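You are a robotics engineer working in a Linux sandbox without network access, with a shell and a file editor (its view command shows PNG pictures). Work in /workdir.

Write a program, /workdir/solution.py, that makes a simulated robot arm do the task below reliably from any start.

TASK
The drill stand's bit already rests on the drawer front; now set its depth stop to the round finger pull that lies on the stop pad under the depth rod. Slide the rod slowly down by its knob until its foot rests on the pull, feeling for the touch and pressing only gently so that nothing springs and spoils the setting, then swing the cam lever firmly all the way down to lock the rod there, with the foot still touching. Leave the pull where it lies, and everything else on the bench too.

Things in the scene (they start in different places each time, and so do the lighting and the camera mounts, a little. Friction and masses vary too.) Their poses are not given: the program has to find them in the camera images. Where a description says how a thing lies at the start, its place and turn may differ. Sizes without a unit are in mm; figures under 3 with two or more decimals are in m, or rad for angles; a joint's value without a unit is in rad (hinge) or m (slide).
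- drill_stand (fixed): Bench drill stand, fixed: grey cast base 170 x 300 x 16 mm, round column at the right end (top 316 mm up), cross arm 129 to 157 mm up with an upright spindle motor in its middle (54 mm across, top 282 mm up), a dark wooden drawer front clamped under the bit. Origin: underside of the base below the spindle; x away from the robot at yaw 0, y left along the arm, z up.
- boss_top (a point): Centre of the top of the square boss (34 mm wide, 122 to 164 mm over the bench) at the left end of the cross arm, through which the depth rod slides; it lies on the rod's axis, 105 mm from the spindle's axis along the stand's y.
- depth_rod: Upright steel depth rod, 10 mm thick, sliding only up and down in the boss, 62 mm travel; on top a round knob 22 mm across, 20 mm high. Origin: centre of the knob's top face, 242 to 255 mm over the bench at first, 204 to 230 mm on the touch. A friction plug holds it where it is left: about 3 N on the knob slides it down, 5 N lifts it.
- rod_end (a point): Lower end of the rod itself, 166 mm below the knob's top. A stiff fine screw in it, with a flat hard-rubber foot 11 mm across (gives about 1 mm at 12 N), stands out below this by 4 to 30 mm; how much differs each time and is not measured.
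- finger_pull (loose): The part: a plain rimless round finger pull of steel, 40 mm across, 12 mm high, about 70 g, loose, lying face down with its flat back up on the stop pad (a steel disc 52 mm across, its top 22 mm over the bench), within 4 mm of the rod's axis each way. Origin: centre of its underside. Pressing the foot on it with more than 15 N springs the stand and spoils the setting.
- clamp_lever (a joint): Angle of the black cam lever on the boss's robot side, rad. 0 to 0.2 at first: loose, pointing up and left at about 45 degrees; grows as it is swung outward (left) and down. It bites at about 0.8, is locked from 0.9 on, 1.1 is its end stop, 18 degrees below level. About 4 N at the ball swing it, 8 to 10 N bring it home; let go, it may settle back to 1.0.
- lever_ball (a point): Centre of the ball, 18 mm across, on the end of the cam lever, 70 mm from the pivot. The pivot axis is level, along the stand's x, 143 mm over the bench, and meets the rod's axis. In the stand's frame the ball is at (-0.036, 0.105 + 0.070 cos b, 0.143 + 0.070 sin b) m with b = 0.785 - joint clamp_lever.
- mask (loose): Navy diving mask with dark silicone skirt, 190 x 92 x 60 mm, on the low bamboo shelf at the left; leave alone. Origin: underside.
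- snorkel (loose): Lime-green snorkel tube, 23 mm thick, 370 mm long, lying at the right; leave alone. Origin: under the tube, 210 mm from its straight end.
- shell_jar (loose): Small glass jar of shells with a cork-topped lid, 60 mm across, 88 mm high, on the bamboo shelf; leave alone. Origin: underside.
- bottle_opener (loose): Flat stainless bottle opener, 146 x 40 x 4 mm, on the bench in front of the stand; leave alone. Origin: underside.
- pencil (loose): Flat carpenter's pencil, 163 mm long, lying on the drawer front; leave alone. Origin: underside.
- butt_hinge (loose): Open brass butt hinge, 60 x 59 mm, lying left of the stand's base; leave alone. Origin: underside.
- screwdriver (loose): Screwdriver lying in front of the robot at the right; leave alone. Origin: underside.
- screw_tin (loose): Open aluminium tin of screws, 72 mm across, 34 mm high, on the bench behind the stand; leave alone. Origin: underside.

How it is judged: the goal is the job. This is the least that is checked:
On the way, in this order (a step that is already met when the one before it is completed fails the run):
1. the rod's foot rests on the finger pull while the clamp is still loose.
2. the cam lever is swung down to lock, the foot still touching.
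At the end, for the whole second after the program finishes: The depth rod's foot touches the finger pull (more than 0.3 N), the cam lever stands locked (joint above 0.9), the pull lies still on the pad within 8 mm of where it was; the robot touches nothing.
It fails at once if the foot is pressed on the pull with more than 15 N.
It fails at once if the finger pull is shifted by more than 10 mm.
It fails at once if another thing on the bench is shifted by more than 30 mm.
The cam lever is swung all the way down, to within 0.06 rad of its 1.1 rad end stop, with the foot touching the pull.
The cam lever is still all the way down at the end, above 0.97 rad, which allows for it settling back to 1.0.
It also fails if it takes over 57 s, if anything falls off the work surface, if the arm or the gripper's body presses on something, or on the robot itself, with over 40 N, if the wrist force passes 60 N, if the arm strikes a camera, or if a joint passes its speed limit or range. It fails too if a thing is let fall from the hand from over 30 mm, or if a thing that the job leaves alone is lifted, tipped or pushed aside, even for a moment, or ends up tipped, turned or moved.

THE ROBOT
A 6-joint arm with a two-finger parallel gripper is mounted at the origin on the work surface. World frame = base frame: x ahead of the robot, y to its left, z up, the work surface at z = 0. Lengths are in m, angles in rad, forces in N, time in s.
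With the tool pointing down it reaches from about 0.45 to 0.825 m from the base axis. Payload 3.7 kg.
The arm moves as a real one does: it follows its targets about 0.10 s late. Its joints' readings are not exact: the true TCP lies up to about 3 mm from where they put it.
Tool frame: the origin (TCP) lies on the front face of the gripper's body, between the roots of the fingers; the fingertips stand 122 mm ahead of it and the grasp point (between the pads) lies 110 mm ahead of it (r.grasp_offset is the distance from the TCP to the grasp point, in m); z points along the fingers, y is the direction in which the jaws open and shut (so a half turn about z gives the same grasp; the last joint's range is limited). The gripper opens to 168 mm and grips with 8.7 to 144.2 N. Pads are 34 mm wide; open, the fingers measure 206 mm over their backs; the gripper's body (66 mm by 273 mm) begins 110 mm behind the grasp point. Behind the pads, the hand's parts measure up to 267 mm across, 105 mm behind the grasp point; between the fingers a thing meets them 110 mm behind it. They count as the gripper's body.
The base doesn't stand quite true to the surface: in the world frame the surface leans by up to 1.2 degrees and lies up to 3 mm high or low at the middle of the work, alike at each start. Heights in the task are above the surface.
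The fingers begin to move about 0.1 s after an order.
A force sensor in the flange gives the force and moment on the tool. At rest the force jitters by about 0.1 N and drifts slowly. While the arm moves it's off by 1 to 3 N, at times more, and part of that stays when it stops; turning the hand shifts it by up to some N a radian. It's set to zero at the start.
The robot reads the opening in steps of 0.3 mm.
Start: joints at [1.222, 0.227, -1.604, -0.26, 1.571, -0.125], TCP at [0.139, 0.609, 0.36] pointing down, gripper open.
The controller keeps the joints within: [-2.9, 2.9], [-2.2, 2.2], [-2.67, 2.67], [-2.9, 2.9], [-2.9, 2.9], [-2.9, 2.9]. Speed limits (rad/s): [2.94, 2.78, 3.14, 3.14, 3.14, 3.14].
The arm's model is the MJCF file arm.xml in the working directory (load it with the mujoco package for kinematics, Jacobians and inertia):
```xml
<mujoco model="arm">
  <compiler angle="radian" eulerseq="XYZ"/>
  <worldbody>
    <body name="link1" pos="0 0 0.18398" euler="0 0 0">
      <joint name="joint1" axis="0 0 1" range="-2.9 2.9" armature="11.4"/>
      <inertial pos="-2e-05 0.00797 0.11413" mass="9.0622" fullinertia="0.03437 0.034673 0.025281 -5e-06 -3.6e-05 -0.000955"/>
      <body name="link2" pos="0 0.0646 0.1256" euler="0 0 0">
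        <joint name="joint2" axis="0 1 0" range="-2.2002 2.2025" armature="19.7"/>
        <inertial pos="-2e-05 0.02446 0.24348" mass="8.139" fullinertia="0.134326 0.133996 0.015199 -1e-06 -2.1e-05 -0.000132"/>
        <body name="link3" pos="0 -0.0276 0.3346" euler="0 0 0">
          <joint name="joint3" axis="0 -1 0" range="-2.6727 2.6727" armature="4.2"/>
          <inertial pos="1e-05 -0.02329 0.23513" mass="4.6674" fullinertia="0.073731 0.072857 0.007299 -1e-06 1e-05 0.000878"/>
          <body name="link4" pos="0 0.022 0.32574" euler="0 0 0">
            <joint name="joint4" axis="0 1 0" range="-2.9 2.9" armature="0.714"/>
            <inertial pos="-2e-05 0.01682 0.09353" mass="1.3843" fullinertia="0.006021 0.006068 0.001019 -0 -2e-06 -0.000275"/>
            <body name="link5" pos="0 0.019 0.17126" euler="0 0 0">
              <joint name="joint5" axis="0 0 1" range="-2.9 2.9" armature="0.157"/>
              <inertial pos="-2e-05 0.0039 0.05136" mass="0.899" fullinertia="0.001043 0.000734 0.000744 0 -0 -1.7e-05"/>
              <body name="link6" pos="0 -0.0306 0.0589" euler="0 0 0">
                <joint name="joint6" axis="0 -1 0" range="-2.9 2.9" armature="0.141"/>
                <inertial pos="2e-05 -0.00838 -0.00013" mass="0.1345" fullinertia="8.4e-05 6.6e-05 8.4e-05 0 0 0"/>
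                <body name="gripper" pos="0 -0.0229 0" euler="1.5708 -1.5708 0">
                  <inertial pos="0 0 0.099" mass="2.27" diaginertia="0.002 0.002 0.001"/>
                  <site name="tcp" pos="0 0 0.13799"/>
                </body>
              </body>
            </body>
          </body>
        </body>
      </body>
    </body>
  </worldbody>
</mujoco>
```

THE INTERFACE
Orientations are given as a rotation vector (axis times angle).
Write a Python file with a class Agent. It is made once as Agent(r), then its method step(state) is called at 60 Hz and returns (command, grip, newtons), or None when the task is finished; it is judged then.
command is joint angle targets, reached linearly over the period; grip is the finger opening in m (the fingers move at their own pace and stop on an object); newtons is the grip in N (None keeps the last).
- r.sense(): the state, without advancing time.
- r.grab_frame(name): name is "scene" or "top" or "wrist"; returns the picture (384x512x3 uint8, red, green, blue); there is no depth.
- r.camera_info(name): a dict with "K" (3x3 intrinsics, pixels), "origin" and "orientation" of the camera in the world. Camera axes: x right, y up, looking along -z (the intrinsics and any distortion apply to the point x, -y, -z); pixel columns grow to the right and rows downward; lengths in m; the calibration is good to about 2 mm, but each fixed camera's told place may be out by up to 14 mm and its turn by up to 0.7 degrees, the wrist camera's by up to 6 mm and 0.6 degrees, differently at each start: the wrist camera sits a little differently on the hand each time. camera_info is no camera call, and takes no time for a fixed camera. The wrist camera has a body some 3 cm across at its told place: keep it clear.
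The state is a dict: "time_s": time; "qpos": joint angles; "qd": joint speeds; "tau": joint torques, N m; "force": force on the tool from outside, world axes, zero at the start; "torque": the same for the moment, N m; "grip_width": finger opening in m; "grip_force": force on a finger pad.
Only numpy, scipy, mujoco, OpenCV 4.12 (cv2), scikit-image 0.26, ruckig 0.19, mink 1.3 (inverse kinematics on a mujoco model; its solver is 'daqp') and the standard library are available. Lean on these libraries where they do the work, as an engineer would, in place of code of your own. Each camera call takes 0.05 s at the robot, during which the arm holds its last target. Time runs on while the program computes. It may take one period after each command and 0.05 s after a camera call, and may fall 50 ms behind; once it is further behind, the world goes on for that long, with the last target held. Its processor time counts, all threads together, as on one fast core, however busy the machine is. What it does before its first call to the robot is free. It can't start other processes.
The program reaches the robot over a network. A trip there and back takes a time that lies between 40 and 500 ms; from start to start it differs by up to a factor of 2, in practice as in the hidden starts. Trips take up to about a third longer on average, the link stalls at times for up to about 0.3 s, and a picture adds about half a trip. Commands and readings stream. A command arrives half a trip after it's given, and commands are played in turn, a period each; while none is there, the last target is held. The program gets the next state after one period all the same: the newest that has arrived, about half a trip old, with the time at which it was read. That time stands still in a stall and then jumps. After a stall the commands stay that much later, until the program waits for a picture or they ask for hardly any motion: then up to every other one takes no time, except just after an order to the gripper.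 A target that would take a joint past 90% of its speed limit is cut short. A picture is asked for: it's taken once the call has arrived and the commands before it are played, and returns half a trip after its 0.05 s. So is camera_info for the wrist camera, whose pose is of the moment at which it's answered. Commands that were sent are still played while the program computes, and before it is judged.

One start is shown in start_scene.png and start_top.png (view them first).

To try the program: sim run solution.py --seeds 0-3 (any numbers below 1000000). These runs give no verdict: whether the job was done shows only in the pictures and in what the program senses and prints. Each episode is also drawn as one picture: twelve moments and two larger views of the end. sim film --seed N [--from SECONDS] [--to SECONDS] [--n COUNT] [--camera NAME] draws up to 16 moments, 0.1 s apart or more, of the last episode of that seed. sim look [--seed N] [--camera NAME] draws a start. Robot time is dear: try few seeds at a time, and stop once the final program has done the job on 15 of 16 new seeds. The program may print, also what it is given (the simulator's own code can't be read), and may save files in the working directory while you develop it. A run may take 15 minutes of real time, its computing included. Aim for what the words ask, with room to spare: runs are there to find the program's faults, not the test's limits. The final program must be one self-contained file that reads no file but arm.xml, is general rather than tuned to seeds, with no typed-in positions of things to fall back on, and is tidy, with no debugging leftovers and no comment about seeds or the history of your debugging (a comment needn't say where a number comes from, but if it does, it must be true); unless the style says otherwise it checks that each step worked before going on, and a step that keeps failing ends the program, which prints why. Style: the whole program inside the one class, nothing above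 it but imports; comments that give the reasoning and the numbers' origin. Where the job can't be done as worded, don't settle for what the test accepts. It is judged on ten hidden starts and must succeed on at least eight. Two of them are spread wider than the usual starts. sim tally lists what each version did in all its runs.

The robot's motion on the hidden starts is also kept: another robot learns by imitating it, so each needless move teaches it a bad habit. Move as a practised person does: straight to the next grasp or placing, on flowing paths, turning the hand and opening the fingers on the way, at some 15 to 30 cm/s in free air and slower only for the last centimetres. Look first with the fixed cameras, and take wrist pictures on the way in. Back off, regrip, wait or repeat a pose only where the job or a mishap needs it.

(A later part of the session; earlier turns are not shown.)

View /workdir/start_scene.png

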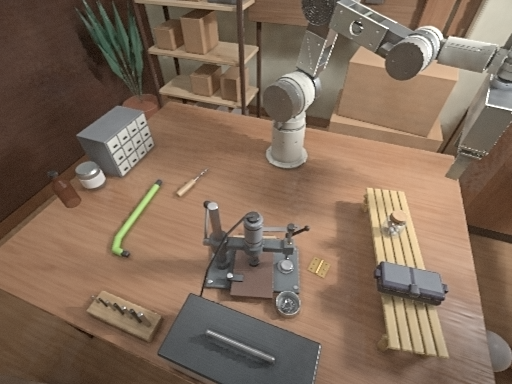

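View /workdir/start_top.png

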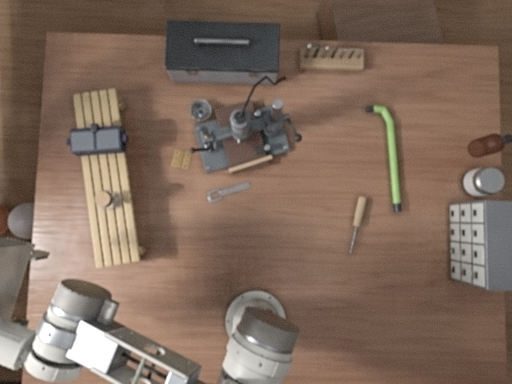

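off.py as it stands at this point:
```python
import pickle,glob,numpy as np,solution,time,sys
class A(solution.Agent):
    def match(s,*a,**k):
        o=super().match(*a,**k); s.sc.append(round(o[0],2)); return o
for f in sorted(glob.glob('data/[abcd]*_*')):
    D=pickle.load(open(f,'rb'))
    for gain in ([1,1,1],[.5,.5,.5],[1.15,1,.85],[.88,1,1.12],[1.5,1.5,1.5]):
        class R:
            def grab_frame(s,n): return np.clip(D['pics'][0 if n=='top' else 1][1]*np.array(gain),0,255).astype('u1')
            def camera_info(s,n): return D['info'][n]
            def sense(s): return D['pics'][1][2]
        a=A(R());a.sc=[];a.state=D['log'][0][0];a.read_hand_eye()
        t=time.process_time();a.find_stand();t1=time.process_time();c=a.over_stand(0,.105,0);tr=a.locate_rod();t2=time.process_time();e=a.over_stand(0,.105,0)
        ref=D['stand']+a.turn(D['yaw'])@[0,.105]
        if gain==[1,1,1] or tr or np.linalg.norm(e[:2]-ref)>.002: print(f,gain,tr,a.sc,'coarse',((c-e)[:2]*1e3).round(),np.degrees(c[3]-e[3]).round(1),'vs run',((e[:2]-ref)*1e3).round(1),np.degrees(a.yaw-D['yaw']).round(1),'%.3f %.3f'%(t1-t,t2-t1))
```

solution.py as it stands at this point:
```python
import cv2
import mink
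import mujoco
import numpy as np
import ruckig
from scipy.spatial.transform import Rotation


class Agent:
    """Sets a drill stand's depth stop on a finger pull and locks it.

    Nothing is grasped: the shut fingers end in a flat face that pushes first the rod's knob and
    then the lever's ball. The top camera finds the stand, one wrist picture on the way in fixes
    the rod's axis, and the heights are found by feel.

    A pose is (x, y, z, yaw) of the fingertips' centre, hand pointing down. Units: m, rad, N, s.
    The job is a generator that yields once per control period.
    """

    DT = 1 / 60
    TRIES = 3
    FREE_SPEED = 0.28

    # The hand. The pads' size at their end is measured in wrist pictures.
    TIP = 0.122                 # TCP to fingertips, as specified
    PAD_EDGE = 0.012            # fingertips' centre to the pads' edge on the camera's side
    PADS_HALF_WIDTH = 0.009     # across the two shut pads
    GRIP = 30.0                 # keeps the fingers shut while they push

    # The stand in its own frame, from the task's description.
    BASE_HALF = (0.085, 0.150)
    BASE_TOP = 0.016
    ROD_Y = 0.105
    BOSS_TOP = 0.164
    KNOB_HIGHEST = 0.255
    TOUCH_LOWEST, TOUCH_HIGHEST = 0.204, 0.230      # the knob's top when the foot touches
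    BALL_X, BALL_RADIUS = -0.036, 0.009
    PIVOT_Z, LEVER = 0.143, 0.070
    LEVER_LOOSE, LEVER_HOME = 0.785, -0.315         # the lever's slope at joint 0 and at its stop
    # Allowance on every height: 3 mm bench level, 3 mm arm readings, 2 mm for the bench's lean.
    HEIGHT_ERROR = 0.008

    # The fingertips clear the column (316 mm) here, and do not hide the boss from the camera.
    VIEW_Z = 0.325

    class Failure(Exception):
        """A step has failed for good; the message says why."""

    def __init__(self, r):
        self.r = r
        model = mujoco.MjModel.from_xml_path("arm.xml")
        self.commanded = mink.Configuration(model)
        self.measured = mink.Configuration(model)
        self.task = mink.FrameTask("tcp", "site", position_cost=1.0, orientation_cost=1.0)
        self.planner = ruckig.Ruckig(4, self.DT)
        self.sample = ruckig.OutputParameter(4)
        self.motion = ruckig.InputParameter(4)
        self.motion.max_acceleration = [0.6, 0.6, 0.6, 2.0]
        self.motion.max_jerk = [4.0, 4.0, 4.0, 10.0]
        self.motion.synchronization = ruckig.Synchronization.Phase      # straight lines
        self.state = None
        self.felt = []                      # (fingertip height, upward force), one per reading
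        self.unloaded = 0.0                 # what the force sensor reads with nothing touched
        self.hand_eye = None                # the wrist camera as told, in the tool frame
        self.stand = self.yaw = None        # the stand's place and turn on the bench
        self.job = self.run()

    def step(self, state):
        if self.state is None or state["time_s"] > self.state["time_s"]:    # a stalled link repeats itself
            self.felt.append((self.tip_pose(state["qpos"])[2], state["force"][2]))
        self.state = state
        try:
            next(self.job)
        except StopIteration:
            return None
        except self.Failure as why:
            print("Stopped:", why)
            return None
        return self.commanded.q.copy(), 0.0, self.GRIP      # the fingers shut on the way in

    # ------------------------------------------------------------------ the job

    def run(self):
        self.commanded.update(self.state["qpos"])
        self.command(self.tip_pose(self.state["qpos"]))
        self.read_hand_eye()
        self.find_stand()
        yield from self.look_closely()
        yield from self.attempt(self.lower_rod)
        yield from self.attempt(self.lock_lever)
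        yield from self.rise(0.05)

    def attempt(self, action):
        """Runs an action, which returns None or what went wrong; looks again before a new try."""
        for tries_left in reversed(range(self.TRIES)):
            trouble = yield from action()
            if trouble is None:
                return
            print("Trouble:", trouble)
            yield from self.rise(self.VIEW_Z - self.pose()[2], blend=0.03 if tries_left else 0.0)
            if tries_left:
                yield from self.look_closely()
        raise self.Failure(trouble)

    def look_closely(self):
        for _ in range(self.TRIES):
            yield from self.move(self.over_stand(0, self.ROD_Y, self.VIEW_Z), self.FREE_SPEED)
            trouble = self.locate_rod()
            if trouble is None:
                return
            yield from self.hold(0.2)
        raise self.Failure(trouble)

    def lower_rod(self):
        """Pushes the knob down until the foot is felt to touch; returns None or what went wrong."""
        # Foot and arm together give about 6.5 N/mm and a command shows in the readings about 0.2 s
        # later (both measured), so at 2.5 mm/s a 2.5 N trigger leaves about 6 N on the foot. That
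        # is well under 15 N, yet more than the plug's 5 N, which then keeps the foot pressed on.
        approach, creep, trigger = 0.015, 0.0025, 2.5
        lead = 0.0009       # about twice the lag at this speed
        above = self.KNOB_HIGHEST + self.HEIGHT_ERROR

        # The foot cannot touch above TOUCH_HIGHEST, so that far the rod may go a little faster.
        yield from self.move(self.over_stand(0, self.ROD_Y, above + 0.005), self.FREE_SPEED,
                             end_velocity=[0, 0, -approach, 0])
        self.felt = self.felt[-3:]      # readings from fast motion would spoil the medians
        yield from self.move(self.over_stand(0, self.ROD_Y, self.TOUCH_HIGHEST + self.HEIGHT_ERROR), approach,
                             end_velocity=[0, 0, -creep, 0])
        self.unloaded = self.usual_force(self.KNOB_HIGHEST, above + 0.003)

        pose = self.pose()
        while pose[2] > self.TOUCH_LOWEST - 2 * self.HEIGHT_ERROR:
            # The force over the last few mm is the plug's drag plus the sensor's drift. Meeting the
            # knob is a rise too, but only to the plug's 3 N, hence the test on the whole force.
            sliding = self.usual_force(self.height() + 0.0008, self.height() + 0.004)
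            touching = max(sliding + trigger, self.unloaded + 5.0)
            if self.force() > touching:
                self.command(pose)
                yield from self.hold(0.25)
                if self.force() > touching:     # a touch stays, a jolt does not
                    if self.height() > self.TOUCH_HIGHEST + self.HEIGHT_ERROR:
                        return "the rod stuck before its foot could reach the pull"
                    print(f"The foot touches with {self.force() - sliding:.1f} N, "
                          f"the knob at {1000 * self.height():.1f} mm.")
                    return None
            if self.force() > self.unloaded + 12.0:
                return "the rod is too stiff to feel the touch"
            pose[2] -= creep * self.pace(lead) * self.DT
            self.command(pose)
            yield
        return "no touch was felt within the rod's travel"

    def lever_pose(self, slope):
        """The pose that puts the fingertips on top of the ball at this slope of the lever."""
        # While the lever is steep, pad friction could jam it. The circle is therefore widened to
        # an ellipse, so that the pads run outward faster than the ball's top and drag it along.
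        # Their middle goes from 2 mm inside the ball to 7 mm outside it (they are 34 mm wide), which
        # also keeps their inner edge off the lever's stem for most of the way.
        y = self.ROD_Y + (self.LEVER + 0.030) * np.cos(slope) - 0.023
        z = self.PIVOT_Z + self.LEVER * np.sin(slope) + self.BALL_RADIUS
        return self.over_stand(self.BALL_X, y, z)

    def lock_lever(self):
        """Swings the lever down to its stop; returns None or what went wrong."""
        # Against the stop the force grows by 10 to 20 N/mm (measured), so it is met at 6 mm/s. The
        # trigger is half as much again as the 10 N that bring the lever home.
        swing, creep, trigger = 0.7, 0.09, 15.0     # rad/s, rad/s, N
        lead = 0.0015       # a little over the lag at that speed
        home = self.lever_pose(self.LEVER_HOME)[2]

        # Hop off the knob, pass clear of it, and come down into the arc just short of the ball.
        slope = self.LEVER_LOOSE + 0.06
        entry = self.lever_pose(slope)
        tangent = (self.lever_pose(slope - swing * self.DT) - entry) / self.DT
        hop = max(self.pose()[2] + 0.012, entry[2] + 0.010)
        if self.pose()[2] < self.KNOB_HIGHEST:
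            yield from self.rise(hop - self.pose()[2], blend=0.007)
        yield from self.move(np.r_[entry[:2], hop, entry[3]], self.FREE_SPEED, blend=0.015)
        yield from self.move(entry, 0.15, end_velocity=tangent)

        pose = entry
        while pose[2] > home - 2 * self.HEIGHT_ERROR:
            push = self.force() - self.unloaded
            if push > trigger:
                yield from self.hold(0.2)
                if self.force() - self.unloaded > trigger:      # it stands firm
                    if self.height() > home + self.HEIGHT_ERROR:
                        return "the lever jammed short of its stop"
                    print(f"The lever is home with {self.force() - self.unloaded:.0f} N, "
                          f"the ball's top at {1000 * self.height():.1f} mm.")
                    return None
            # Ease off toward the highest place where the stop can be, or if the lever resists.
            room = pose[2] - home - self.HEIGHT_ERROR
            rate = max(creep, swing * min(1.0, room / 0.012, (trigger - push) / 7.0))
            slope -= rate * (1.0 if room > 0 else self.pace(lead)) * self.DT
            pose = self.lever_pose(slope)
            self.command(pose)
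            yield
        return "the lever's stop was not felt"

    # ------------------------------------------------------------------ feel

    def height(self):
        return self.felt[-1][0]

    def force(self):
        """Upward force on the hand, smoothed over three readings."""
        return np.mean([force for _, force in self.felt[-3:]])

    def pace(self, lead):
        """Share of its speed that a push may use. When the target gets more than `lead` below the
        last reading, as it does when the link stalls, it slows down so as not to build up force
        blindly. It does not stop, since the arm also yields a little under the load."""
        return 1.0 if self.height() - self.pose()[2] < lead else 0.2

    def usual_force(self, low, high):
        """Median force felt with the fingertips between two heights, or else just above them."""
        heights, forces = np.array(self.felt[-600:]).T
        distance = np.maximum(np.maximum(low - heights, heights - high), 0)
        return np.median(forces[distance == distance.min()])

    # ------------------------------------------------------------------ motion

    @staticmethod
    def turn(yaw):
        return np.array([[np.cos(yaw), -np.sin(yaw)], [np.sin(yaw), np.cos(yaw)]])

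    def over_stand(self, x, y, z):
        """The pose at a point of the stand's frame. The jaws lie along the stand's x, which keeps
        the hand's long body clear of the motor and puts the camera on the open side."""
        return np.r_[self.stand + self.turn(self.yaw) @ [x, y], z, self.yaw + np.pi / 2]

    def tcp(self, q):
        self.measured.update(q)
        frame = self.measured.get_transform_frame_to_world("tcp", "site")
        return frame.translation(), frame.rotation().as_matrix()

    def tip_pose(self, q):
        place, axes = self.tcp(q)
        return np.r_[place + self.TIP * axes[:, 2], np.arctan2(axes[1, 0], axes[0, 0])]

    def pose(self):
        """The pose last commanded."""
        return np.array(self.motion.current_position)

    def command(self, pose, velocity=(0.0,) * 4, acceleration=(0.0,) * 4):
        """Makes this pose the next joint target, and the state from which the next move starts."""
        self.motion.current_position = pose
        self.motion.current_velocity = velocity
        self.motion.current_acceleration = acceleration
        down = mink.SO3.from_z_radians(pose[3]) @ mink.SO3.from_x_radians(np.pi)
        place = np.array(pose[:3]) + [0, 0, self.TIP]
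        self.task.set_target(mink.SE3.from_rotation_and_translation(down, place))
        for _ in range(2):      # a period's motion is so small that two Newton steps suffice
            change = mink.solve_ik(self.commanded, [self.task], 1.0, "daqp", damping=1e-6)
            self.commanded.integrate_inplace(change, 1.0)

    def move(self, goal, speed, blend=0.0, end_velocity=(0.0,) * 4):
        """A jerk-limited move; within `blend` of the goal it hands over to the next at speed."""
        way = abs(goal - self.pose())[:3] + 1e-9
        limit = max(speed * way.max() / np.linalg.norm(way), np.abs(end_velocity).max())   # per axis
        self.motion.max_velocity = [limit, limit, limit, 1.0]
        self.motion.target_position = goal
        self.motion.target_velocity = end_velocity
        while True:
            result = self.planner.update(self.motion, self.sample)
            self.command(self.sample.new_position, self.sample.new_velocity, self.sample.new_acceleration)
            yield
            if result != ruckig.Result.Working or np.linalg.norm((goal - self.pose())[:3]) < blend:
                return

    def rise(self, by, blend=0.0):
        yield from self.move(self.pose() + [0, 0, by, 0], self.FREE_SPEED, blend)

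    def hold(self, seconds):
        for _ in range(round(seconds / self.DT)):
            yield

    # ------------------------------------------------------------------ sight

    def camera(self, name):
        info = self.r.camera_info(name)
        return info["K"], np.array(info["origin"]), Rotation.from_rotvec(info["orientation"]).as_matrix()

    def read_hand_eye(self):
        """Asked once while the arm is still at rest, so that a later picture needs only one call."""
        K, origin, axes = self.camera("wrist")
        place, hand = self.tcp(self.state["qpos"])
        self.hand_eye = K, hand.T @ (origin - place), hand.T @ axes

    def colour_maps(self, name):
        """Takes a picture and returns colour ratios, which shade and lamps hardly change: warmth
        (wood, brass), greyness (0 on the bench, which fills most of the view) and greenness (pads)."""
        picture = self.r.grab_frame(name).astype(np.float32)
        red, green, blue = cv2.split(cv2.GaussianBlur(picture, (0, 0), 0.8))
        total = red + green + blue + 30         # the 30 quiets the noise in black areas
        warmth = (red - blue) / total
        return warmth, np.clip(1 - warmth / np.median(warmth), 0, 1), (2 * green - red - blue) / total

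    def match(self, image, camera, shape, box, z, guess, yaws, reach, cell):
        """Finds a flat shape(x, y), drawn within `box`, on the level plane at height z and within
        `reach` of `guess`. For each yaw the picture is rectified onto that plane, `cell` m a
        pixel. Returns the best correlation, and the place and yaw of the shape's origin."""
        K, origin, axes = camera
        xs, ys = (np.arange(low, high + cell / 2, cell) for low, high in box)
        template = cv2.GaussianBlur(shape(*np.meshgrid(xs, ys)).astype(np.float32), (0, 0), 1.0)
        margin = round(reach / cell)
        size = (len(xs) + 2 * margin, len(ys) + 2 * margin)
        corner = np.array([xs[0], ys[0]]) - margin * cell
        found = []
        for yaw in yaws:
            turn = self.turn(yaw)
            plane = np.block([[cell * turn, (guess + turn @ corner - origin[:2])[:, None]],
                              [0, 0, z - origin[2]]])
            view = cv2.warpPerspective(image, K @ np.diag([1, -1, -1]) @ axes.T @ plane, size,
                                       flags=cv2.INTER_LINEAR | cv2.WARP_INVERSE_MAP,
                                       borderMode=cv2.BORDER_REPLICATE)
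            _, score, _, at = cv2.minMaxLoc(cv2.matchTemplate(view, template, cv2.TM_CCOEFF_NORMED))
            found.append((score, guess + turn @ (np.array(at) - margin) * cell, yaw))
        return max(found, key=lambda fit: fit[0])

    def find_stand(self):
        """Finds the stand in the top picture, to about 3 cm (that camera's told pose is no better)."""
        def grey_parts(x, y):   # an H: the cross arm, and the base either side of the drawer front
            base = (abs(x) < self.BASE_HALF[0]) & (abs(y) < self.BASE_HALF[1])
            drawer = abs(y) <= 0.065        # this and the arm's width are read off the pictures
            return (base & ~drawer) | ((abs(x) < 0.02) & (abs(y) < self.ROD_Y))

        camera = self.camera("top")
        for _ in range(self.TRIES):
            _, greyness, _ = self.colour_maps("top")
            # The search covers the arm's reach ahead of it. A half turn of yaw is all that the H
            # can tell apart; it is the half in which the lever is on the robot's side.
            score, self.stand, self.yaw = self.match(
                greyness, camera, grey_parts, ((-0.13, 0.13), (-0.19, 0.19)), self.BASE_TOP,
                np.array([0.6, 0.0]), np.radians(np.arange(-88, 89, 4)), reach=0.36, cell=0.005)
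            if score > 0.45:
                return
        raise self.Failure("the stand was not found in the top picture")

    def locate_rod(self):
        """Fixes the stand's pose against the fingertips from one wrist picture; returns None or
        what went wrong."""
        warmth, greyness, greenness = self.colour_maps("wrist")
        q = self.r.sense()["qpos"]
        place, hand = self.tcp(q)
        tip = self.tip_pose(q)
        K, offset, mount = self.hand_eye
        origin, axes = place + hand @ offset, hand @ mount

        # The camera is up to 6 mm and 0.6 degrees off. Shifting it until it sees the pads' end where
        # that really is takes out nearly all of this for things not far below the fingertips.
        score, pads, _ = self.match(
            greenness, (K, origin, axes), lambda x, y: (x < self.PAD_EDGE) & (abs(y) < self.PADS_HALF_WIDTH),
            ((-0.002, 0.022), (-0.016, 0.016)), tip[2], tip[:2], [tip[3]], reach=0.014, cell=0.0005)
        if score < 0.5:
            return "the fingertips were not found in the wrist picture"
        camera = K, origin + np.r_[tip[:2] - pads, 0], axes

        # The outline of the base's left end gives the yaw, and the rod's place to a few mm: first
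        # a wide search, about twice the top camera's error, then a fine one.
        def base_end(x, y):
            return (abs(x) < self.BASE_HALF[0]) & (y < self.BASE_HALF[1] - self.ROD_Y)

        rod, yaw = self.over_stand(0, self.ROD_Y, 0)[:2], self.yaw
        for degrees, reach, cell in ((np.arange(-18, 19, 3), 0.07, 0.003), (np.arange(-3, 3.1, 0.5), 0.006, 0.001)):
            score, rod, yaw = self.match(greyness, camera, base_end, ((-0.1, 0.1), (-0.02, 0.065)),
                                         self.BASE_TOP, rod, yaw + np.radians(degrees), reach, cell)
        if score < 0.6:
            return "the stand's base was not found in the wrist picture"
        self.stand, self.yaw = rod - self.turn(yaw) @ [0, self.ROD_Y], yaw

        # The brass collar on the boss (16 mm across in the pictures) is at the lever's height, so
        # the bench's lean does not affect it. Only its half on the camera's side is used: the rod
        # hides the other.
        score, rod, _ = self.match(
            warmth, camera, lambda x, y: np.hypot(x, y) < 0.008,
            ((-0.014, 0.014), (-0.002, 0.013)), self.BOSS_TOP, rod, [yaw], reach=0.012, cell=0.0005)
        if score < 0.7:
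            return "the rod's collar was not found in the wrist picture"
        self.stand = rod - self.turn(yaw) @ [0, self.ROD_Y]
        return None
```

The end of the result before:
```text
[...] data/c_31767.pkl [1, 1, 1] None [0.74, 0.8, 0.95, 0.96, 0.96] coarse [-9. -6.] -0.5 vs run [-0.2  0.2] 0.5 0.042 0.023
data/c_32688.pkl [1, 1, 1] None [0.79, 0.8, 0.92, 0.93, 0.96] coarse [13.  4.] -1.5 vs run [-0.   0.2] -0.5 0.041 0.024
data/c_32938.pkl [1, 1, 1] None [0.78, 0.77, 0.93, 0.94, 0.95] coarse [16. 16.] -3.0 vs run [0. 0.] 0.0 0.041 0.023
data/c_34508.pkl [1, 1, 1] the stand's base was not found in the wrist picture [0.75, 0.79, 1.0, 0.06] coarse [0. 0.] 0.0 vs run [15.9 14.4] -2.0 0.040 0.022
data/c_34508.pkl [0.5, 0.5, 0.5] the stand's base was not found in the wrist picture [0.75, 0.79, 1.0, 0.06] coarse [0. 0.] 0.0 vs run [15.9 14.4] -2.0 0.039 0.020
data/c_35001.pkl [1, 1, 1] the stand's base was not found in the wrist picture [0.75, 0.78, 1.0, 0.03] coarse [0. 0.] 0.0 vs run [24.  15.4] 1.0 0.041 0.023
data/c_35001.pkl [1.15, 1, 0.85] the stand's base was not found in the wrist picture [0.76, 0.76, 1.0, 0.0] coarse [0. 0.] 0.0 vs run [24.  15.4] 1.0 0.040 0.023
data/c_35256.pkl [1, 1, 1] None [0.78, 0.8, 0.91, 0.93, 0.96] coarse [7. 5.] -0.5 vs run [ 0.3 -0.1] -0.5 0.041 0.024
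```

```bash
cd /workdir; python - <<'E'
s=open('solution.py').read()
def rep(a,b):
    global s
    assert s.count(a)==1,a
    s=s.replace(a,b)
rep("""        found = []
""","""        # Correlation is undefined on a perfectly flat patch; a faint chequer makes it zero there.
        chequer = 0.005 * (np.indices(size[::-1]).sum(axis=0) % 2).astype(np.float32)
        found = []
""")
rep("cv2.matchTemplate(view, template,","cv2.matchTemplate(view + chequer, template,")
open('solution.py','w').write(s)
E
python off.py
cat > rot.py <<'E'
# coarse finder under synthetic extra yaw/shift: turn the told camera about the stand
import pickle,glob,numpy as np,solution
from scipy.spatial.transform import Rotation as Rot
for f in sorted(glob.glob('data/c_*')):
    D=pickle.load(open(f,'rb'));out=[]
    for yaw,xy in ((-1.35,(.45,-.28)),(1.3,(.72,.25)),(.9,(.42,.2))):
        Rz=Rot.from_euler('z',yaw-D['yaw']);i=dict(D['info']['top'])
        i['origin']=Rz.apply(i['origin']-np.r_[D['stand'],0])+np.r_[xy,0];i['orientation']=(Rz*Rot.from_rotvec(i['orientation'])).as_rotvec()
        class R:
            def grab_frame(s,n): return D['pics'][0][1]
            def camera_info(s,n): return i
        a=solution.Agent(R());a.find_stand();out.append((((a.stand-xy)*1e3).round().tolist(),round(float(a.yaw-yaw),2)))
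    print(out)
# kinematic limits over a wide range of stand poses
q0=np.array([1.222,0.227,-1.604,-0.26,1.571,-0.125]);bad=0
for x,y,yaw in [(x,y,w) for x in (.46,.7) for y in (-.28,.22) for w in (-1.2,0,1.1)]:
    a=solution.Agent(None);a.commanded.update(q0);a.command(a.tip_pose(q0));a.stand=np.array([x,y]);a.yaw=yaw;Q=[];err=0
    for g in (a.over_stand(0,.105,.325),a.over_stand(0,.105,.2),a.lever_pose(-.35)):
        for _ in a.move(g,.28): Q.append(a.commanded.q.copy());err=max(err,np.abs(a.tip_pose(Q[-1])-a.pose())[:3].max())
    Q=np.array(Q);print(x,y,yaw,'r %.2f'%np.hypot(*g[:2]),np.abs(Q).max(0).round(2),(np.abs(np.diff(Q,axis=0)).max()*60).round(2),'err mm %.2f'%(err*1e3))
E
python rot.py
```

```text
data/a_31006.pkl [1, 1, 1] None [0.7, 0.82, 0.9, 0.91, 0.95] coarse [-5. 23.] -2.0 vs run [0.2 0.1] -0.0 0.067 0.029
data/a_33838.pkl [1, 1, 1] None [0.77, 0.78, 0.94, 0.95, 0.96] coarse [21.  3.] -3.0 vs run [ 0.4 -0.3] 0.0 0.054 0.031
data/bv_32830.pkl [1, 1, 1] None [0.76, 0.75, 0.91, 0.92, 0.95] coarse [29.  6.] -3.5 vs run [-0.1  0. ] 0.5 0.060 0.029
data/bv_34146.pkl [1, 1, 1] None [0.75, 0.76, 0.89, 0.91, 0.96] coarse [20. -7.] -1.5 vs run [ 0.3 -0.1] -0.5 0.058 0.032
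data/c_31767.pkl [1, 1, 1] None [0.74, 0.8, 0.95, 0.96, 0.96] coarse [-9. -6.] -0.5 vs run [-0.2  0.2] 0.5 0.053 0.030
data/c_32688.pkl [1, 1, 1] None [0.79, 0.79, 0.92, 0.93, 0.96] coarse [13.  4.] -1.5 vs run [-0.   0.2] -0.5 0.044 0.025
data/c_32938.pkl [1, 1, 1] None [0.78, 0.76, 0.93, 0.94, 0.95] coarse [16. 16.] -3.0 vs run [0. 0.] 0.0 0.049 0.028
data/c_34508.pkl [1, 1, 1] None [0.75, 0.79, 0.9, 0.91, 0.96] coarse [16. 15.] -1.5 vs run [-0.  -0.3] -0.5 0.049 0.032
data/c_35001.pkl [1, 1, 1] None [0.75, 0.78, 0.94, 0.96, 0.96] coarse [24. 15.] 0.5 vs run [0.2 0.1] 0.5 0.056 0.030
data/c_35256.pkl [1, 1, 1] None [0.78, 0.8, 0.91, 0.93, 0.96] coarse [7. 5.] -0.5 vs run [ 0.3 -0.1] -0.5 0.058 0.031
[([-7.0, -1.0], 0.02), ([8.0, -4.0], 0.03), ([7.0, -8.0], 0.01)]
[([9.0, -2.0], 0.02), ([-9.0, 11.0], 0.03), ([-3.0, 13.0], 0.01)]
[([18.0, -7.0], -0.05), ([-8.0, 13.0], -0.04), ([-7.0, 16.0], 0.01)]
[([15.0, -16.0], -0.12), ([-13.0, 15.0], -0.04), ([0.0, 22.0], -0.13)]
[([15.0, -27.0], 0.02), ([-4.0, 30.0], 0.03), ([9.0, 28.0], 0.01)]
[([7.0, -4.0], -0.05), ([-5.0, 7.0], -0.04), ([-2.0, 6.0], 0.01)]
0.46 -0.28 -1.2 r 0.64 [1.22 0.53 2.12 0.57 1.57 0.91] 0.72 err mm 0.00
0.46 -0.28 0 r 0.44 [1.22 0.66 2.4  0.65 1.57 2.09] 0.86 err mm 0.00
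0.46 -0.28 1.1 r 0.37 [1.22 0.9  2.61 0.49 1.57 2.9 ] 1.39 err mm 193.65
0.46 0.22 -1.2 r 0.69 [1.22 0.53 1.74 0.5  1.57 0.12] 0.7 err mm 0.00
0.46 0.22 0 r 0.58 [1.22 0.25 1.96 0.63 1.57 1.09] 0.73 err mm 0.00
0.46 0.22 1.1 r 0.39 [1.22 0.35 2.52 0.59 1.57 2.21] 1.56 err mm 0.00
0.7 -0.28 -1.2 r 0.87 [1.22 2.15 2.18 1.6  1.57 0.79] 128.44 err mm 304.91
0.7 -0.28 0 r 0.67 [1.22 0.54 1.99 0.53 1.57 1.92] 0.95 err mm 0.00
0.7 -0.28 1.1 r 0.58 [1.22 0.45 2.08 0.63 1.57 2.9 ] 1.06 err mm 126.12
0.7 0.22 -1.2 r 0.91 [1.22 1.75 2.54 1.18 1.57 0.24] 190.4 err mm 464.29
0.7 0.22 0 r 0.77 [1.22 0.77 1.63 0.34 1.57 1.24] 1.05 err mm 0.00
0.7 0.22 1.1 r 0.59 [1.22 0.37 1.92 0.62 1.57 2.37] 1.11 err mm 0.00
```

```bash
cd /workdir; python - <<'E'
s=open('solution.py').read()
a="""            self.commanded.integrate_inplace(change, 1.0)
"""
s=s.replace(a,a+"""        if np.linalg.norm(self.task.compute_error(self.commanded)) > 0.003:
            raise self.Failure("the stand is out of the arm's reach")
""")
open('solution.py','w').write(s)
E
cat solution.py; sim run solution.py --seeds 100-107 | grep -v drawn
```

```text
import cv2
import mink
import mujoco
import numpy as np
import ruckig
from scipy.spatial.transform import Rotation


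class Agent:
    """Sets a drill stand's depth stop on a finger pull and locks it.

    Nothing is grasped: the shut fingers end in a flat face that pushes first the rod's knob and
    then the lever's ball. The top camera finds the stand, one wrist picture on the way in fixes
    the rod's axis, and the heights are found by feel.

    A pose is (x, y, z, yaw) of the fingertips' centre, hand pointing down. Units: m, rad, N, s.
    The job is a generator that yields once per control period.
    """

    DT = 1 / 60
    TRIES = 3
    FREE_SPEED = 0.28

    # The hand. The pads' size at their end is measured in wrist pictures.
    TIP = 0.122                 # TCP to fingertips, as specified
    PAD_EDGE = 0.012            # fingertips' centre to the pads' edge on the camera's side
    PADS_HALF_WIDTH = 0.009     # across the two shut pads
    GRIP = 30.0                 # keeps the fingers shut while they push

    # The stand in its own frame, from the task's description.
    BASE_HALF = (0.085, 0.150)
    BASE_TOP = 0.016
    ROD_Y = 0.105
    BOSS_TOP = 0.164
    KNOB_HIGHEST = 0.255
    TOUCH_LOWEST, TOUCH_HIGHEST = 0.204, 0.230      # the knob's top when the foot touches
    BALL_X, BALL_RADIUS = -0.036, 0.009
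    PIVOT_Z, LEVER = 0.143, 0.070
    LEVER_LOOSE, LEVER_HOME = 0.785, -0.315         # the lever's slope at joint 0 and at its stop
    # Allowance on every height: 3 mm bench level, 3 mm arm readings, 2 mm for the bench's lean.
    HEIGHT_ERROR = 0.008

    # The fingertips clear the column (316 mm) here, and do not hide the boss from the camera.
    VIEW_Z = 0.325

    class Failure(Exception):
        """A step has failed for good; the message says why."""

    def __init__(self, r):
        self.r = r
        model = mujoco.MjModel.from_xml_path("arm.xml")
        self.commanded = mink.Configuration(model)
        self.measured = mink.Configuration(model)
        self.task = mink.FrameTask("tcp", "site", position_cost=1.0, orientation_cost=1.0)
        self.planner = ruckig.Ruckig(4, self.DT)
        self.sample = ruckig.OutputParameter(4)
        self.motion = ruckig.InputParameter(4)
        self.motion.max_acceleration = [0.6, 0.6, 0.6, 2.0]
        self.motion.max_jerk = [4.0, 4.0, 4.0, 10.0]
        self.motion.synchronization = ruckig.Synchronization.Phase      # straight lines
        self.state = None
        self.felt = []                      # (fingertip height, upward force), one per reading
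        self.unloaded = 0.0                 # what the force sensor reads with nothing touched
        self.hand_eye = None                # the wrist camera as told, in the tool frame
        self.stand = self.yaw = None        # the stand's place and turn on the bench
        self.job = self.run()

    def step(self, state):
        if self.state is None or state["time_s"] > self.state["time_s"]:    # a stalled link repeats itself
            self.felt.append((self.tip_pose(state["qpos"])[2], state["force"][2]))
        self.state = state
        try:
            next(self.job)
        except StopIteration:
            return None
        except self.Failure as why:
            print("Stopped:", why)
            return None
        return self.commanded.q.copy(), 0.0, self.GRIP      # the fingers shut on the way in

    # ------------------------------------------------------------------ the job

    def run(self):
        self.commanded.update(self.state["qpos"])
        self.command(self.tip_pose(self.state["qpos"]))
        self.read_hand_eye()
        self.find_stand()
        yield from self.look_closely()
        yield from self.attempt(self.lower_rod)
        yield from self.attempt(self.lock_lever)
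        yield from self.rise(0.05)

    def attempt(self, action):
        """Runs an action, which returns None or what went wrong; looks again before a new try."""
        for tries_left in reversed(range(self.TRIES)):
            trouble = yield from action()
            if trouble is None:
                return
            print("Trouble:", trouble)
            yield from self.rise(self.VIEW_Z - self.pose()[2], blend=0.03 if tries_left else 0.0)
            if tries_left:
                yield from self.look_closely()
        raise self.Failure(trouble)

    def look_closely(self):
        for _ in range(self.TRIES):
            yield from self.move(self.over_stand(0, self.ROD_Y, self.VIEW_Z), self.FREE_SPEED)
            trouble = self.locate_rod()
            if trouble is None:
                return
            yield from self.hold(0.2)
        raise self.Failure(trouble)

    def lower_rod(self):
        """Pushes the knob down until the foot is felt to touch; returns None or what went wrong."""
        # Foot and arm together give about 6.5 N/mm and a command shows in the readings about 0.2 s
        # later (both measured), so at 2.5 mm/s a 2.5 N trigger leaves about 6 N on the foot. That
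        # is well under 15 N, yet more than the plug's 5 N, which then keeps the foot pressed on.
        approach, creep, trigger = 0.015, 0.0025, 2.5
        lead = 0.0009       # about twice the lag at this speed
        above = self.KNOB_HIGHEST + self.HEIGHT_ERROR

        # The foot cannot touch above TOUCH_HIGHEST, so that far the rod may go a little faster.
        yield from self.move(self.over_stand(0, self.ROD_Y, above + 0.005), self.FREE_SPEED,
                             end_velocity=[0, 0, -approach, 0])
        self.felt = self.felt[-3:]      # readings from fast motion would spoil the medians
        yield from self.move(self.over_stand(0, self.ROD_Y, self.TOUCH_HIGHEST + self.HEIGHT_ERROR), approach,
                             end_velocity=[0, 0, -creep, 0])
        self.unloaded = self.usual_force(self.KNOB_HIGHEST, above + 0.003)

        pose = self.pose()
        while pose[2] > self.TOUCH_LOWEST - 2 * self.HEIGHT_ERROR:
            # The force over the last few mm is the plug's drag plus the sensor's drift. Meeting the
            # knob is a rise too, but only to the plug's 3 N, hence the test on the whole force.
            sliding = self.usual_force(self.height() + 0.0008, self.height() + 0.004)
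            touching = max(sliding + trigger, self.unloaded + 5.0)
            if self.force() > touching:
                self.command(pose)
                yield from self.hold(0.25)
                if self.force() > touching:     # a touch stays, a jolt does not
                    if self.height() > self.TOUCH_HIGHEST + self.HEIGHT_ERROR:
                        return "the rod stuck before its foot could reach the pull"
                    print(f"The foot touches with {self.force() - sliding:.1f} N, "
                          f"the knob at {1000 * self.height():.1f} mm.")
                    return None
            if self.force() > self.unloaded + 12.0:
                return "the rod is too stiff to feel the touch"
            pose[2] -= creep * self.pace(lead) * self.DT
            self.command(pose)
            yield
        return "no touch was felt within the rod's travel"

    def lever_pose(self, slope):
        """The pose that puts the fingertips on top of the ball at this slope of the lever."""
        # While the lever is steep, pad friction could jam it. The circle is therefore widened to
        # an ellipse, so that the pads run outward faster than the ball's top and drag it along.
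        # Their middle goes from 2 mm inside the ball to 7 mm outside it (they are 34 mm wide), which
        # also keeps their inner edge off the lever's stem for most of the way.
        y = self.ROD_Y + (self.LEVER + 0.030) * np.cos(slope) - 0.023
        z = self.PIVOT_Z + self.LEVER * np.sin(slope) + self.BALL_RADIUS
        return self.over_stand(self.BALL_X, y, z)

    def lock_lever(self):
        """Swings the lever down to its stop; returns None or what went wrong."""
        # Against the stop the force grows by 10 to 20 N/mm (measured), so it is met at 6 mm/s. The
        # trigger is half as much again as the 10 N that bring the lever home.
        swing, creep, trigger = 0.7, 0.09, 15.0     # rad/s, rad/s, N
        lead = 0.0015       # a little over the lag at that speed
        home = self.lever_pose(self.LEVER_HOME)[2]

        # Hop off the knob, pass clear of it, and come down into the arc just short of the ball.
        slope = self.LEVER_LOOSE + 0.06
        entry = self.lever_pose(slope)
        tangent = (self.lever_pose(slope - swing * self.DT) - entry) / self.DT
        hop = max(self.pose()[2] + 0.012, entry[2] + 0.010)
        if self.pose()[2] < self.KNOB_HIGHEST:
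            yield from self.rise(hop - self.pose()[2], blend=0.007)
        yield from self.move(np.r_[entry[:2], hop, entry[3]], self.FREE_SPEED, blend=0.015)
        yield from self.move(entry, 0.15, end_velocity=tangent)

        pose = entry
        while pose[2] > home - 2 * self.HEIGHT_ERROR:
            push = self.force() - self.unloaded
            if push > trigger:
                yield from self.hold(0.2)
                if self.force() - self.unloaded > trigger:      # it stands firm
                    if self.height() > home + self.HEIGHT_ERROR:
                        return "the lever jammed short of its stop"
                    print(f"The lever is home with {self.force() - self.unloaded:.0f} N, "
                          f"the ball's top at {1000 * self.height():.1f} mm.")
                    return None
            # Ease off toward the highest place where the stop can be, or if the lever resists.
            room = pose[2] - home - self.HEIGHT_ERROR
            rate = max(creep, swing * min(1.0, room / 0.012, (trigger - push) / 7.0))
            slope -= rate * (1.0 if room > 0 else self.pace(lead)) * self.DT
            pose = self.lever_pose(slope)
            self.command(pose)
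            yield
        return "the lever's stop was not felt"

    # ------------------------------------------------------------------ feel

    def height(self):
        return self.felt[-1][0]

    def force(self):
        """Upward force on the hand, smoothed over three readings."""
        return np.mean([force for _, force in self.felt[-3:]])

    def pace(self, lead):
        """Share of its speed that a push may use. When the target gets more than `lead` below the
        last reading, as it does when the link stalls, it slows down so as not to build up force
        blindly. It does not stop, since the arm also yields a little under the load."""
        return 1.0 if self.height() - self.pose()[2] < lead else 0.2

    def usual_force(self, low, high):
        """Median force felt with the fingertips between two heights, or else just above them."""
        heights, forces = np.array(self.felt[-600:]).T
        distance = np.maximum(np.maximum(low - heights, heights - high), 0)
        return np.median(forces[distance == distance.min()])

    # ------------------------------------------------------------------ motion

    @staticmethod
    def turn(yaw):
        return np.array([[np.cos(yaw), -np.sin(yaw)], [np.sin(yaw), np.cos(yaw)]])

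    def over_stand(self, x, y, z):
        """The pose at a point of the stand's frame. The jaws lie along the stand's x, which keeps
        the hand's long body clear of the motor and puts the camera on the open side."""
        return np.r_[self.stand + self.turn(self.yaw) @ [x, y], z, self.yaw + np.pi / 2]

    def tcp(self, q):
        self.measured.update(q)
        frame = self.measured.get_transform_frame_to_world("tcp", "site")
        return frame.translation(), frame.rotation().as_matrix()

    def tip_pose(self, q):
        place, axes = self.tcp(q)
        return np.r_[place + self.TIP * axes[:, 2], np.arctan2(axes[1, 0], axes[0, 0])]

    def pose(self):
        """The pose last commanded."""
        return np.array(self.motion.current_position)

    def command(self, pose, velocity=(0.0,) * 4, acceleration=(0.0,) * 4):
        """Makes this pose the next joint target, and the state from which the next move starts."""
        self.motion.current_position = pose
        self.motion.current_velocity = velocity
        self.motion.current_acceleration = acceleration
        down = mink.SO3.from_z_radians(pose[3]) @ mink.SO3.from_x_radians(np.pi)
        place = np.array(pose[:3]) + [0, 0, self.TIP]
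        self.task.set_target(mink.SE3.from_rotation_and_translation(down, place))
        for _ in range(2):      # a period's motion is so small that two Newton steps suffice
            change = mink.solve_ik(self.commanded, [self.task], 1.0, "daqp", damping=1e-6)
            self.commanded.integrate_inplace(change, 1.0)
        if np.linalg.norm(self.task.compute_error(self.commanded)) > 0.003:
            raise self.Failure("the stand is out of the arm's reach")

    def move(self, goal, speed, blend=0.0, end_velocity=(0.0,) * 4):
        """A jerk-limited move; within `blend` of the goal it hands over to the next at speed."""
        way = abs(goal - self.pose())[:3] + 1e-9
        limit = max(speed * way.max() / np.linalg.norm(way), np.abs(end_velocity).max())   # per axis
        self.motion.max_velocity = [limit, limit, limit, 1.0]
        self.motion.target_position = goal
        self.motion.target_velocity = end_velocity
        while True:
            result = self.planner.update(self.motion, self.sample)
            self.command(self.sample.new_position, self.sample.new_velocity, self.sample.new_acceleration)
            yield
            if result != ruckig.Result.Working or np.linalg.norm((goal - self.pose())[:3]) < blend:
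                return

    def rise(self, by, blend=0.0):
        yield from self.move(self.pose() + [0, 0, by, 0], self.FREE_SPEED, blend)

    def hold(self, seconds):
        for _ in range(round(seconds / self.DT)):
            yield

    # ------------------------------------------------------------------ sight

    def camera(self, name):
        info = self.r.camera_info(name)
        return info["K"], np.array(info["origin"]), Rotation.from_rotvec(info["orientation"]).as_matrix()

    def read_hand_eye(self):
        """Asked once while the arm is still at rest, so that a later picture needs only one call."""
        K, origin, axes = self.camera("wrist")
        place, hand = self.tcp(self.state["qpos"])
        self.hand_eye = K, hand.T @ (origin - place), hand.T @ axes

    def colour_maps(self, name):
        """Takes a picture and returns colour ratios, which shade and lamps hardly change: warmth
        (wood, brass), greyness (0 on the bench, which fills most of the view) and greenness (pads)."""
        picture = self.r.grab_frame(name).astype(np.float32)
        red, green, blue = cv2.split(cv2.GaussianBlur(picture, (0, 0), 0.8))
        total = red + green + blue + 30         # the 30 quiets the noise in black areas
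        warmth = (red - blue) / total
        return warmth, np.clip(1 - warmth / np.median(warmth), 0, 1), (2 * green - red - blue) / total

    def match(self, image, camera, shape, box, z, guess, yaws, reach, cell):
        """Finds a flat shape(x, y), drawn within `box`, on the level plane at height z and within
        `reach` of `guess`. For each yaw the picture is rectified onto that plane, `cell` m a
        pixel. Returns the best correlation, and the place and yaw of the shape's origin."""
        K, origin, axes = camera
        xs, ys = (np.arange(low, high + cell / 2, cell) for low, high in box)
        template = cv2.GaussianBlur(shape(*np.meshgrid(xs, ys)).astype(np.float32), (0, 0), 1.0)
        margin = round(reach / cell)
        size = (len(xs) + 2 * margin, len(ys) + 2 * margin)
        corner = np.array([xs[0], ys[0]]) - margin * cell
        # Correlation is undefined on a perfectly flat patch; a faint chequer makes it zero there.
        chequer = 0.005 * (np.indices(size[::-1]).sum(axis=0) % 2).astype(np.float32)
        found = []
        for yaw in yaws:
            turn = self.turn(yaw)
            plane = np.block([[cell * turn, (guess + turn @ corner - origin[:2])[:, None]],
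                              [0, 0, z - origin[2]]])
            view = cv2.warpPerspective(image, K @ np.diag([1, -1, -1]) @ axes.T @ plane, size,
                                       flags=cv2.INTER_LINEAR | cv2.WARP_INVERSE_MAP,
                                       borderMode=cv2.BORDER_REPLICATE)
            _, score, _, at = cv2.minMaxLoc(cv2.matchTemplate(view + chequer, template, cv2.TM_CCOEFF_NORMED))
            found.append((score, guess + turn @ (np.array(at) - margin) * cell, yaw))
        return max(found, key=lambda fit: fit[0])

    def find_stand(self):
        """Finds the stand in the top picture, to about 3 cm (that camera's told pose is no better)."""
        def grey_parts(x, y):   # an H: the cross arm, and the base either side of the drawer front
            base = (abs(x) < self.BASE_HALF[0]) & (abs(y) < self.BASE_HALF[1])
            drawer = abs(y) <= 0.065        # this and the arm's width are read off the pictures
            return (base & ~drawer) | ((abs(x) < 0.02) & (abs(y) < self.ROD_Y))

        camera = self.camera("top")
        for _ in range(self.TRIES):
            _, greyness, _ = self.colour_maps("top")
            # The search covers the arm's reach ahead of it. A half turn of yaw is all that the H
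            # can tell apart; it is the half in which the lever is on the robot's side.
            score, self.stand, self.yaw = self.match(
                greyness, camera, grey_parts, ((-0.13, 0.13), (-0.19, 0.19)), self.BASE_TOP,
                np.array([0.6, 0.0]), np.radians(np.arange(-88, 89, 4)), reach=0.36, cell=0.005)
            if score > 0.45:
                return
        raise self.Failure("the stand was not found in the top picture")

    def locate_rod(self):
        """Fixes the stand's pose against the fingertips from one wrist picture; returns None or
        what went wrong."""
        warmth, greyness, greenness = self.colour_maps("wrist")
        q = self.r.sense()["qpos"]
        place, hand = self.tcp(q)
        tip = self.tip_pose(q)
        K, offset, mount = self.hand_eye
        origin, axes = place + hand @ offset, hand @ mount

        # The camera is up to 6 mm and 0.6 degrees off. Shifting it until it sees the pads' end where
        # that really is takes out nearly all of this for things not far below the fingertips.
        score, pads, _ = self.match(
            greenness, (K, origin, axes), lambda x, y: (x < self.PAD_EDGE) & (abs(y) < self.PADS_HALF_WIDTH),
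            ((-0.002, 0.022), (-0.016, 0.016)), tip[2], tip[:2], [tip[3]], reach=0.014, cell=0.0005)
        if score < 0.5:
            return "the fingertips were not found in the wrist picture"
        camera = K, origin + np.r_[tip[:2] - pads, 0], axes

        # The outline of the base's left end gives the yaw, and the rod's place to a few mm: first
        # a wide search, about twice the top camera's error, then a fine one.
        def base_end(x, y):
            return (abs(x) < self.BASE_HALF[0]) & (y < self.BASE_HALF[1] - self.ROD_Y)

        rod, yaw = self.over_stand(0, self.ROD_Y, 0)[:2], self.yaw
        for degrees, reach, cell in ((np.arange(-18, 19, 3), 0.07, 0.003), (np.arange(-3, 3.1, 0.5), 0.006, 0.001)):
            score, rod, yaw = self.match(greyness, camera, base_end, ((-0.1, 0.1), (-0.02, 0.065)),
                                         self.BASE_TOP, rod, yaw + np.radians(degrees), reach, cell)
        if score < 0.6:
            return "the stand's base was not found in the wrist picture"
        self.stand, self.yaw = rod - self.turn(yaw) @ [0, self.ROD_Y], yaw

        # The brass collar on the boss (16 mm across in the pictures) is at the lever's height, so
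        # the bench's lean does not affect it. Only its half on the camera's side is used: the rod
        # hides the other.
        score, rod, _ = self.match(
            warmth, camera, lambda x, y: np.hypot(x, y) < 0.008,
            ((-0.014, 0.014), (-0.002, 0.013)), self.BOSS_TOP, rod, [yaw], reach=0.012, cell=0.0005)
        if score < 0.7:
            return "the rod's collar was not found in the wrist picture"
        self.stand = rod - self.turn(yaw) @ [0, self.ROD_Y]
        return None
seed 100: ran (26.42 s)
  peaks (forces smoothed over 0.04 s; joint_speed as a share of its limit): {'wrist_N': 23.94, 'joint_speed': 0.2}
  printed:
    The foot touches with 6.3 N, the knob at 209.2 mm.
    The lever is home with 20 N, the ball's top at 123.3 mm.
seed 101: ran (29.81 s)
  peaks (forces smoothed over 0.04 s; joint_speed as a share of its limit): {'wrist_N': 26.22, 'joint_speed': 0.22}
  printed:
    The foot touches with 6.8 N, the knob at 200.9 mm.
    The lever is home with 22 N, the ball's top at 123.0 mm.
seed 102: ran (26.24 s)
  peaks (forces smoothed over 0.04 s; joint_speed as a share of its limit): {'wrist_N': 40.47, 'joint_speed': 0.27}
  printed:
    The foot touches with 7.1 N, the knob at 208.6 mm.
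    The lever is home with 30 N, the ball's top at 123.7 mm.
seed 103: ran (18.94 s)
  peaks (forces smoothed over 0.04 s; joint_speed as a share of its limit): {'wrist_N': 53.59, 'joint_speed': 0.29}
  printed:
    The foot touches with 4.4 N, the knob at 226.7 mm.
    The lever is home with 37 N, the ball's top at 125.5 mm.
seed 104: ran (26.42 s)
  peaks (forces smoothed over 0.04 s; joint_speed as a share of its limit): {'wrist_N': 26.43, 'joint_speed': 0.2}
  printed:
    The foot touches with 5.5 N, the knob at 209.2 mm.
    The lever is home with 22 N, the ball's top at 124.0 mm.
seed 105: ran (27.72 s)
  peaks (forces smoothed over 0.04 s; joint_speed as a share of its limit): {'wrist_N': 27.14, 'joint_speed': 0.22}
  printed:
    The foot touches with 6.1 N, the knob at 206.5 mm.
    The lever is home with 22 N, the ball's top at 122.5 mm.
seed 106: ran (28.87 s)
  peaks (forces smoothed over 0.04 s; joint_speed as a share of its limit): {'wrist_N': 30.43, 'joint_speed': 0.22}
  printed:
    The foot touches with 6.3 N, the knob at 204.0 mm.
    The lever is home with 25 N, the ball's top at 125.2 mm.
seed 107: ran (25.79 s)
  peaks (forces smoothed over 0.04 s; joint_speed as a share of its limit): {'wrist_N': 36.96, 'joint_speed': 0.28}
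  printed:
    The foot touches with 4.7 N, the knob at 210.2 mm.
    The lever is home with 29 N, the ball's top at 125.2 mm.
8 run
```

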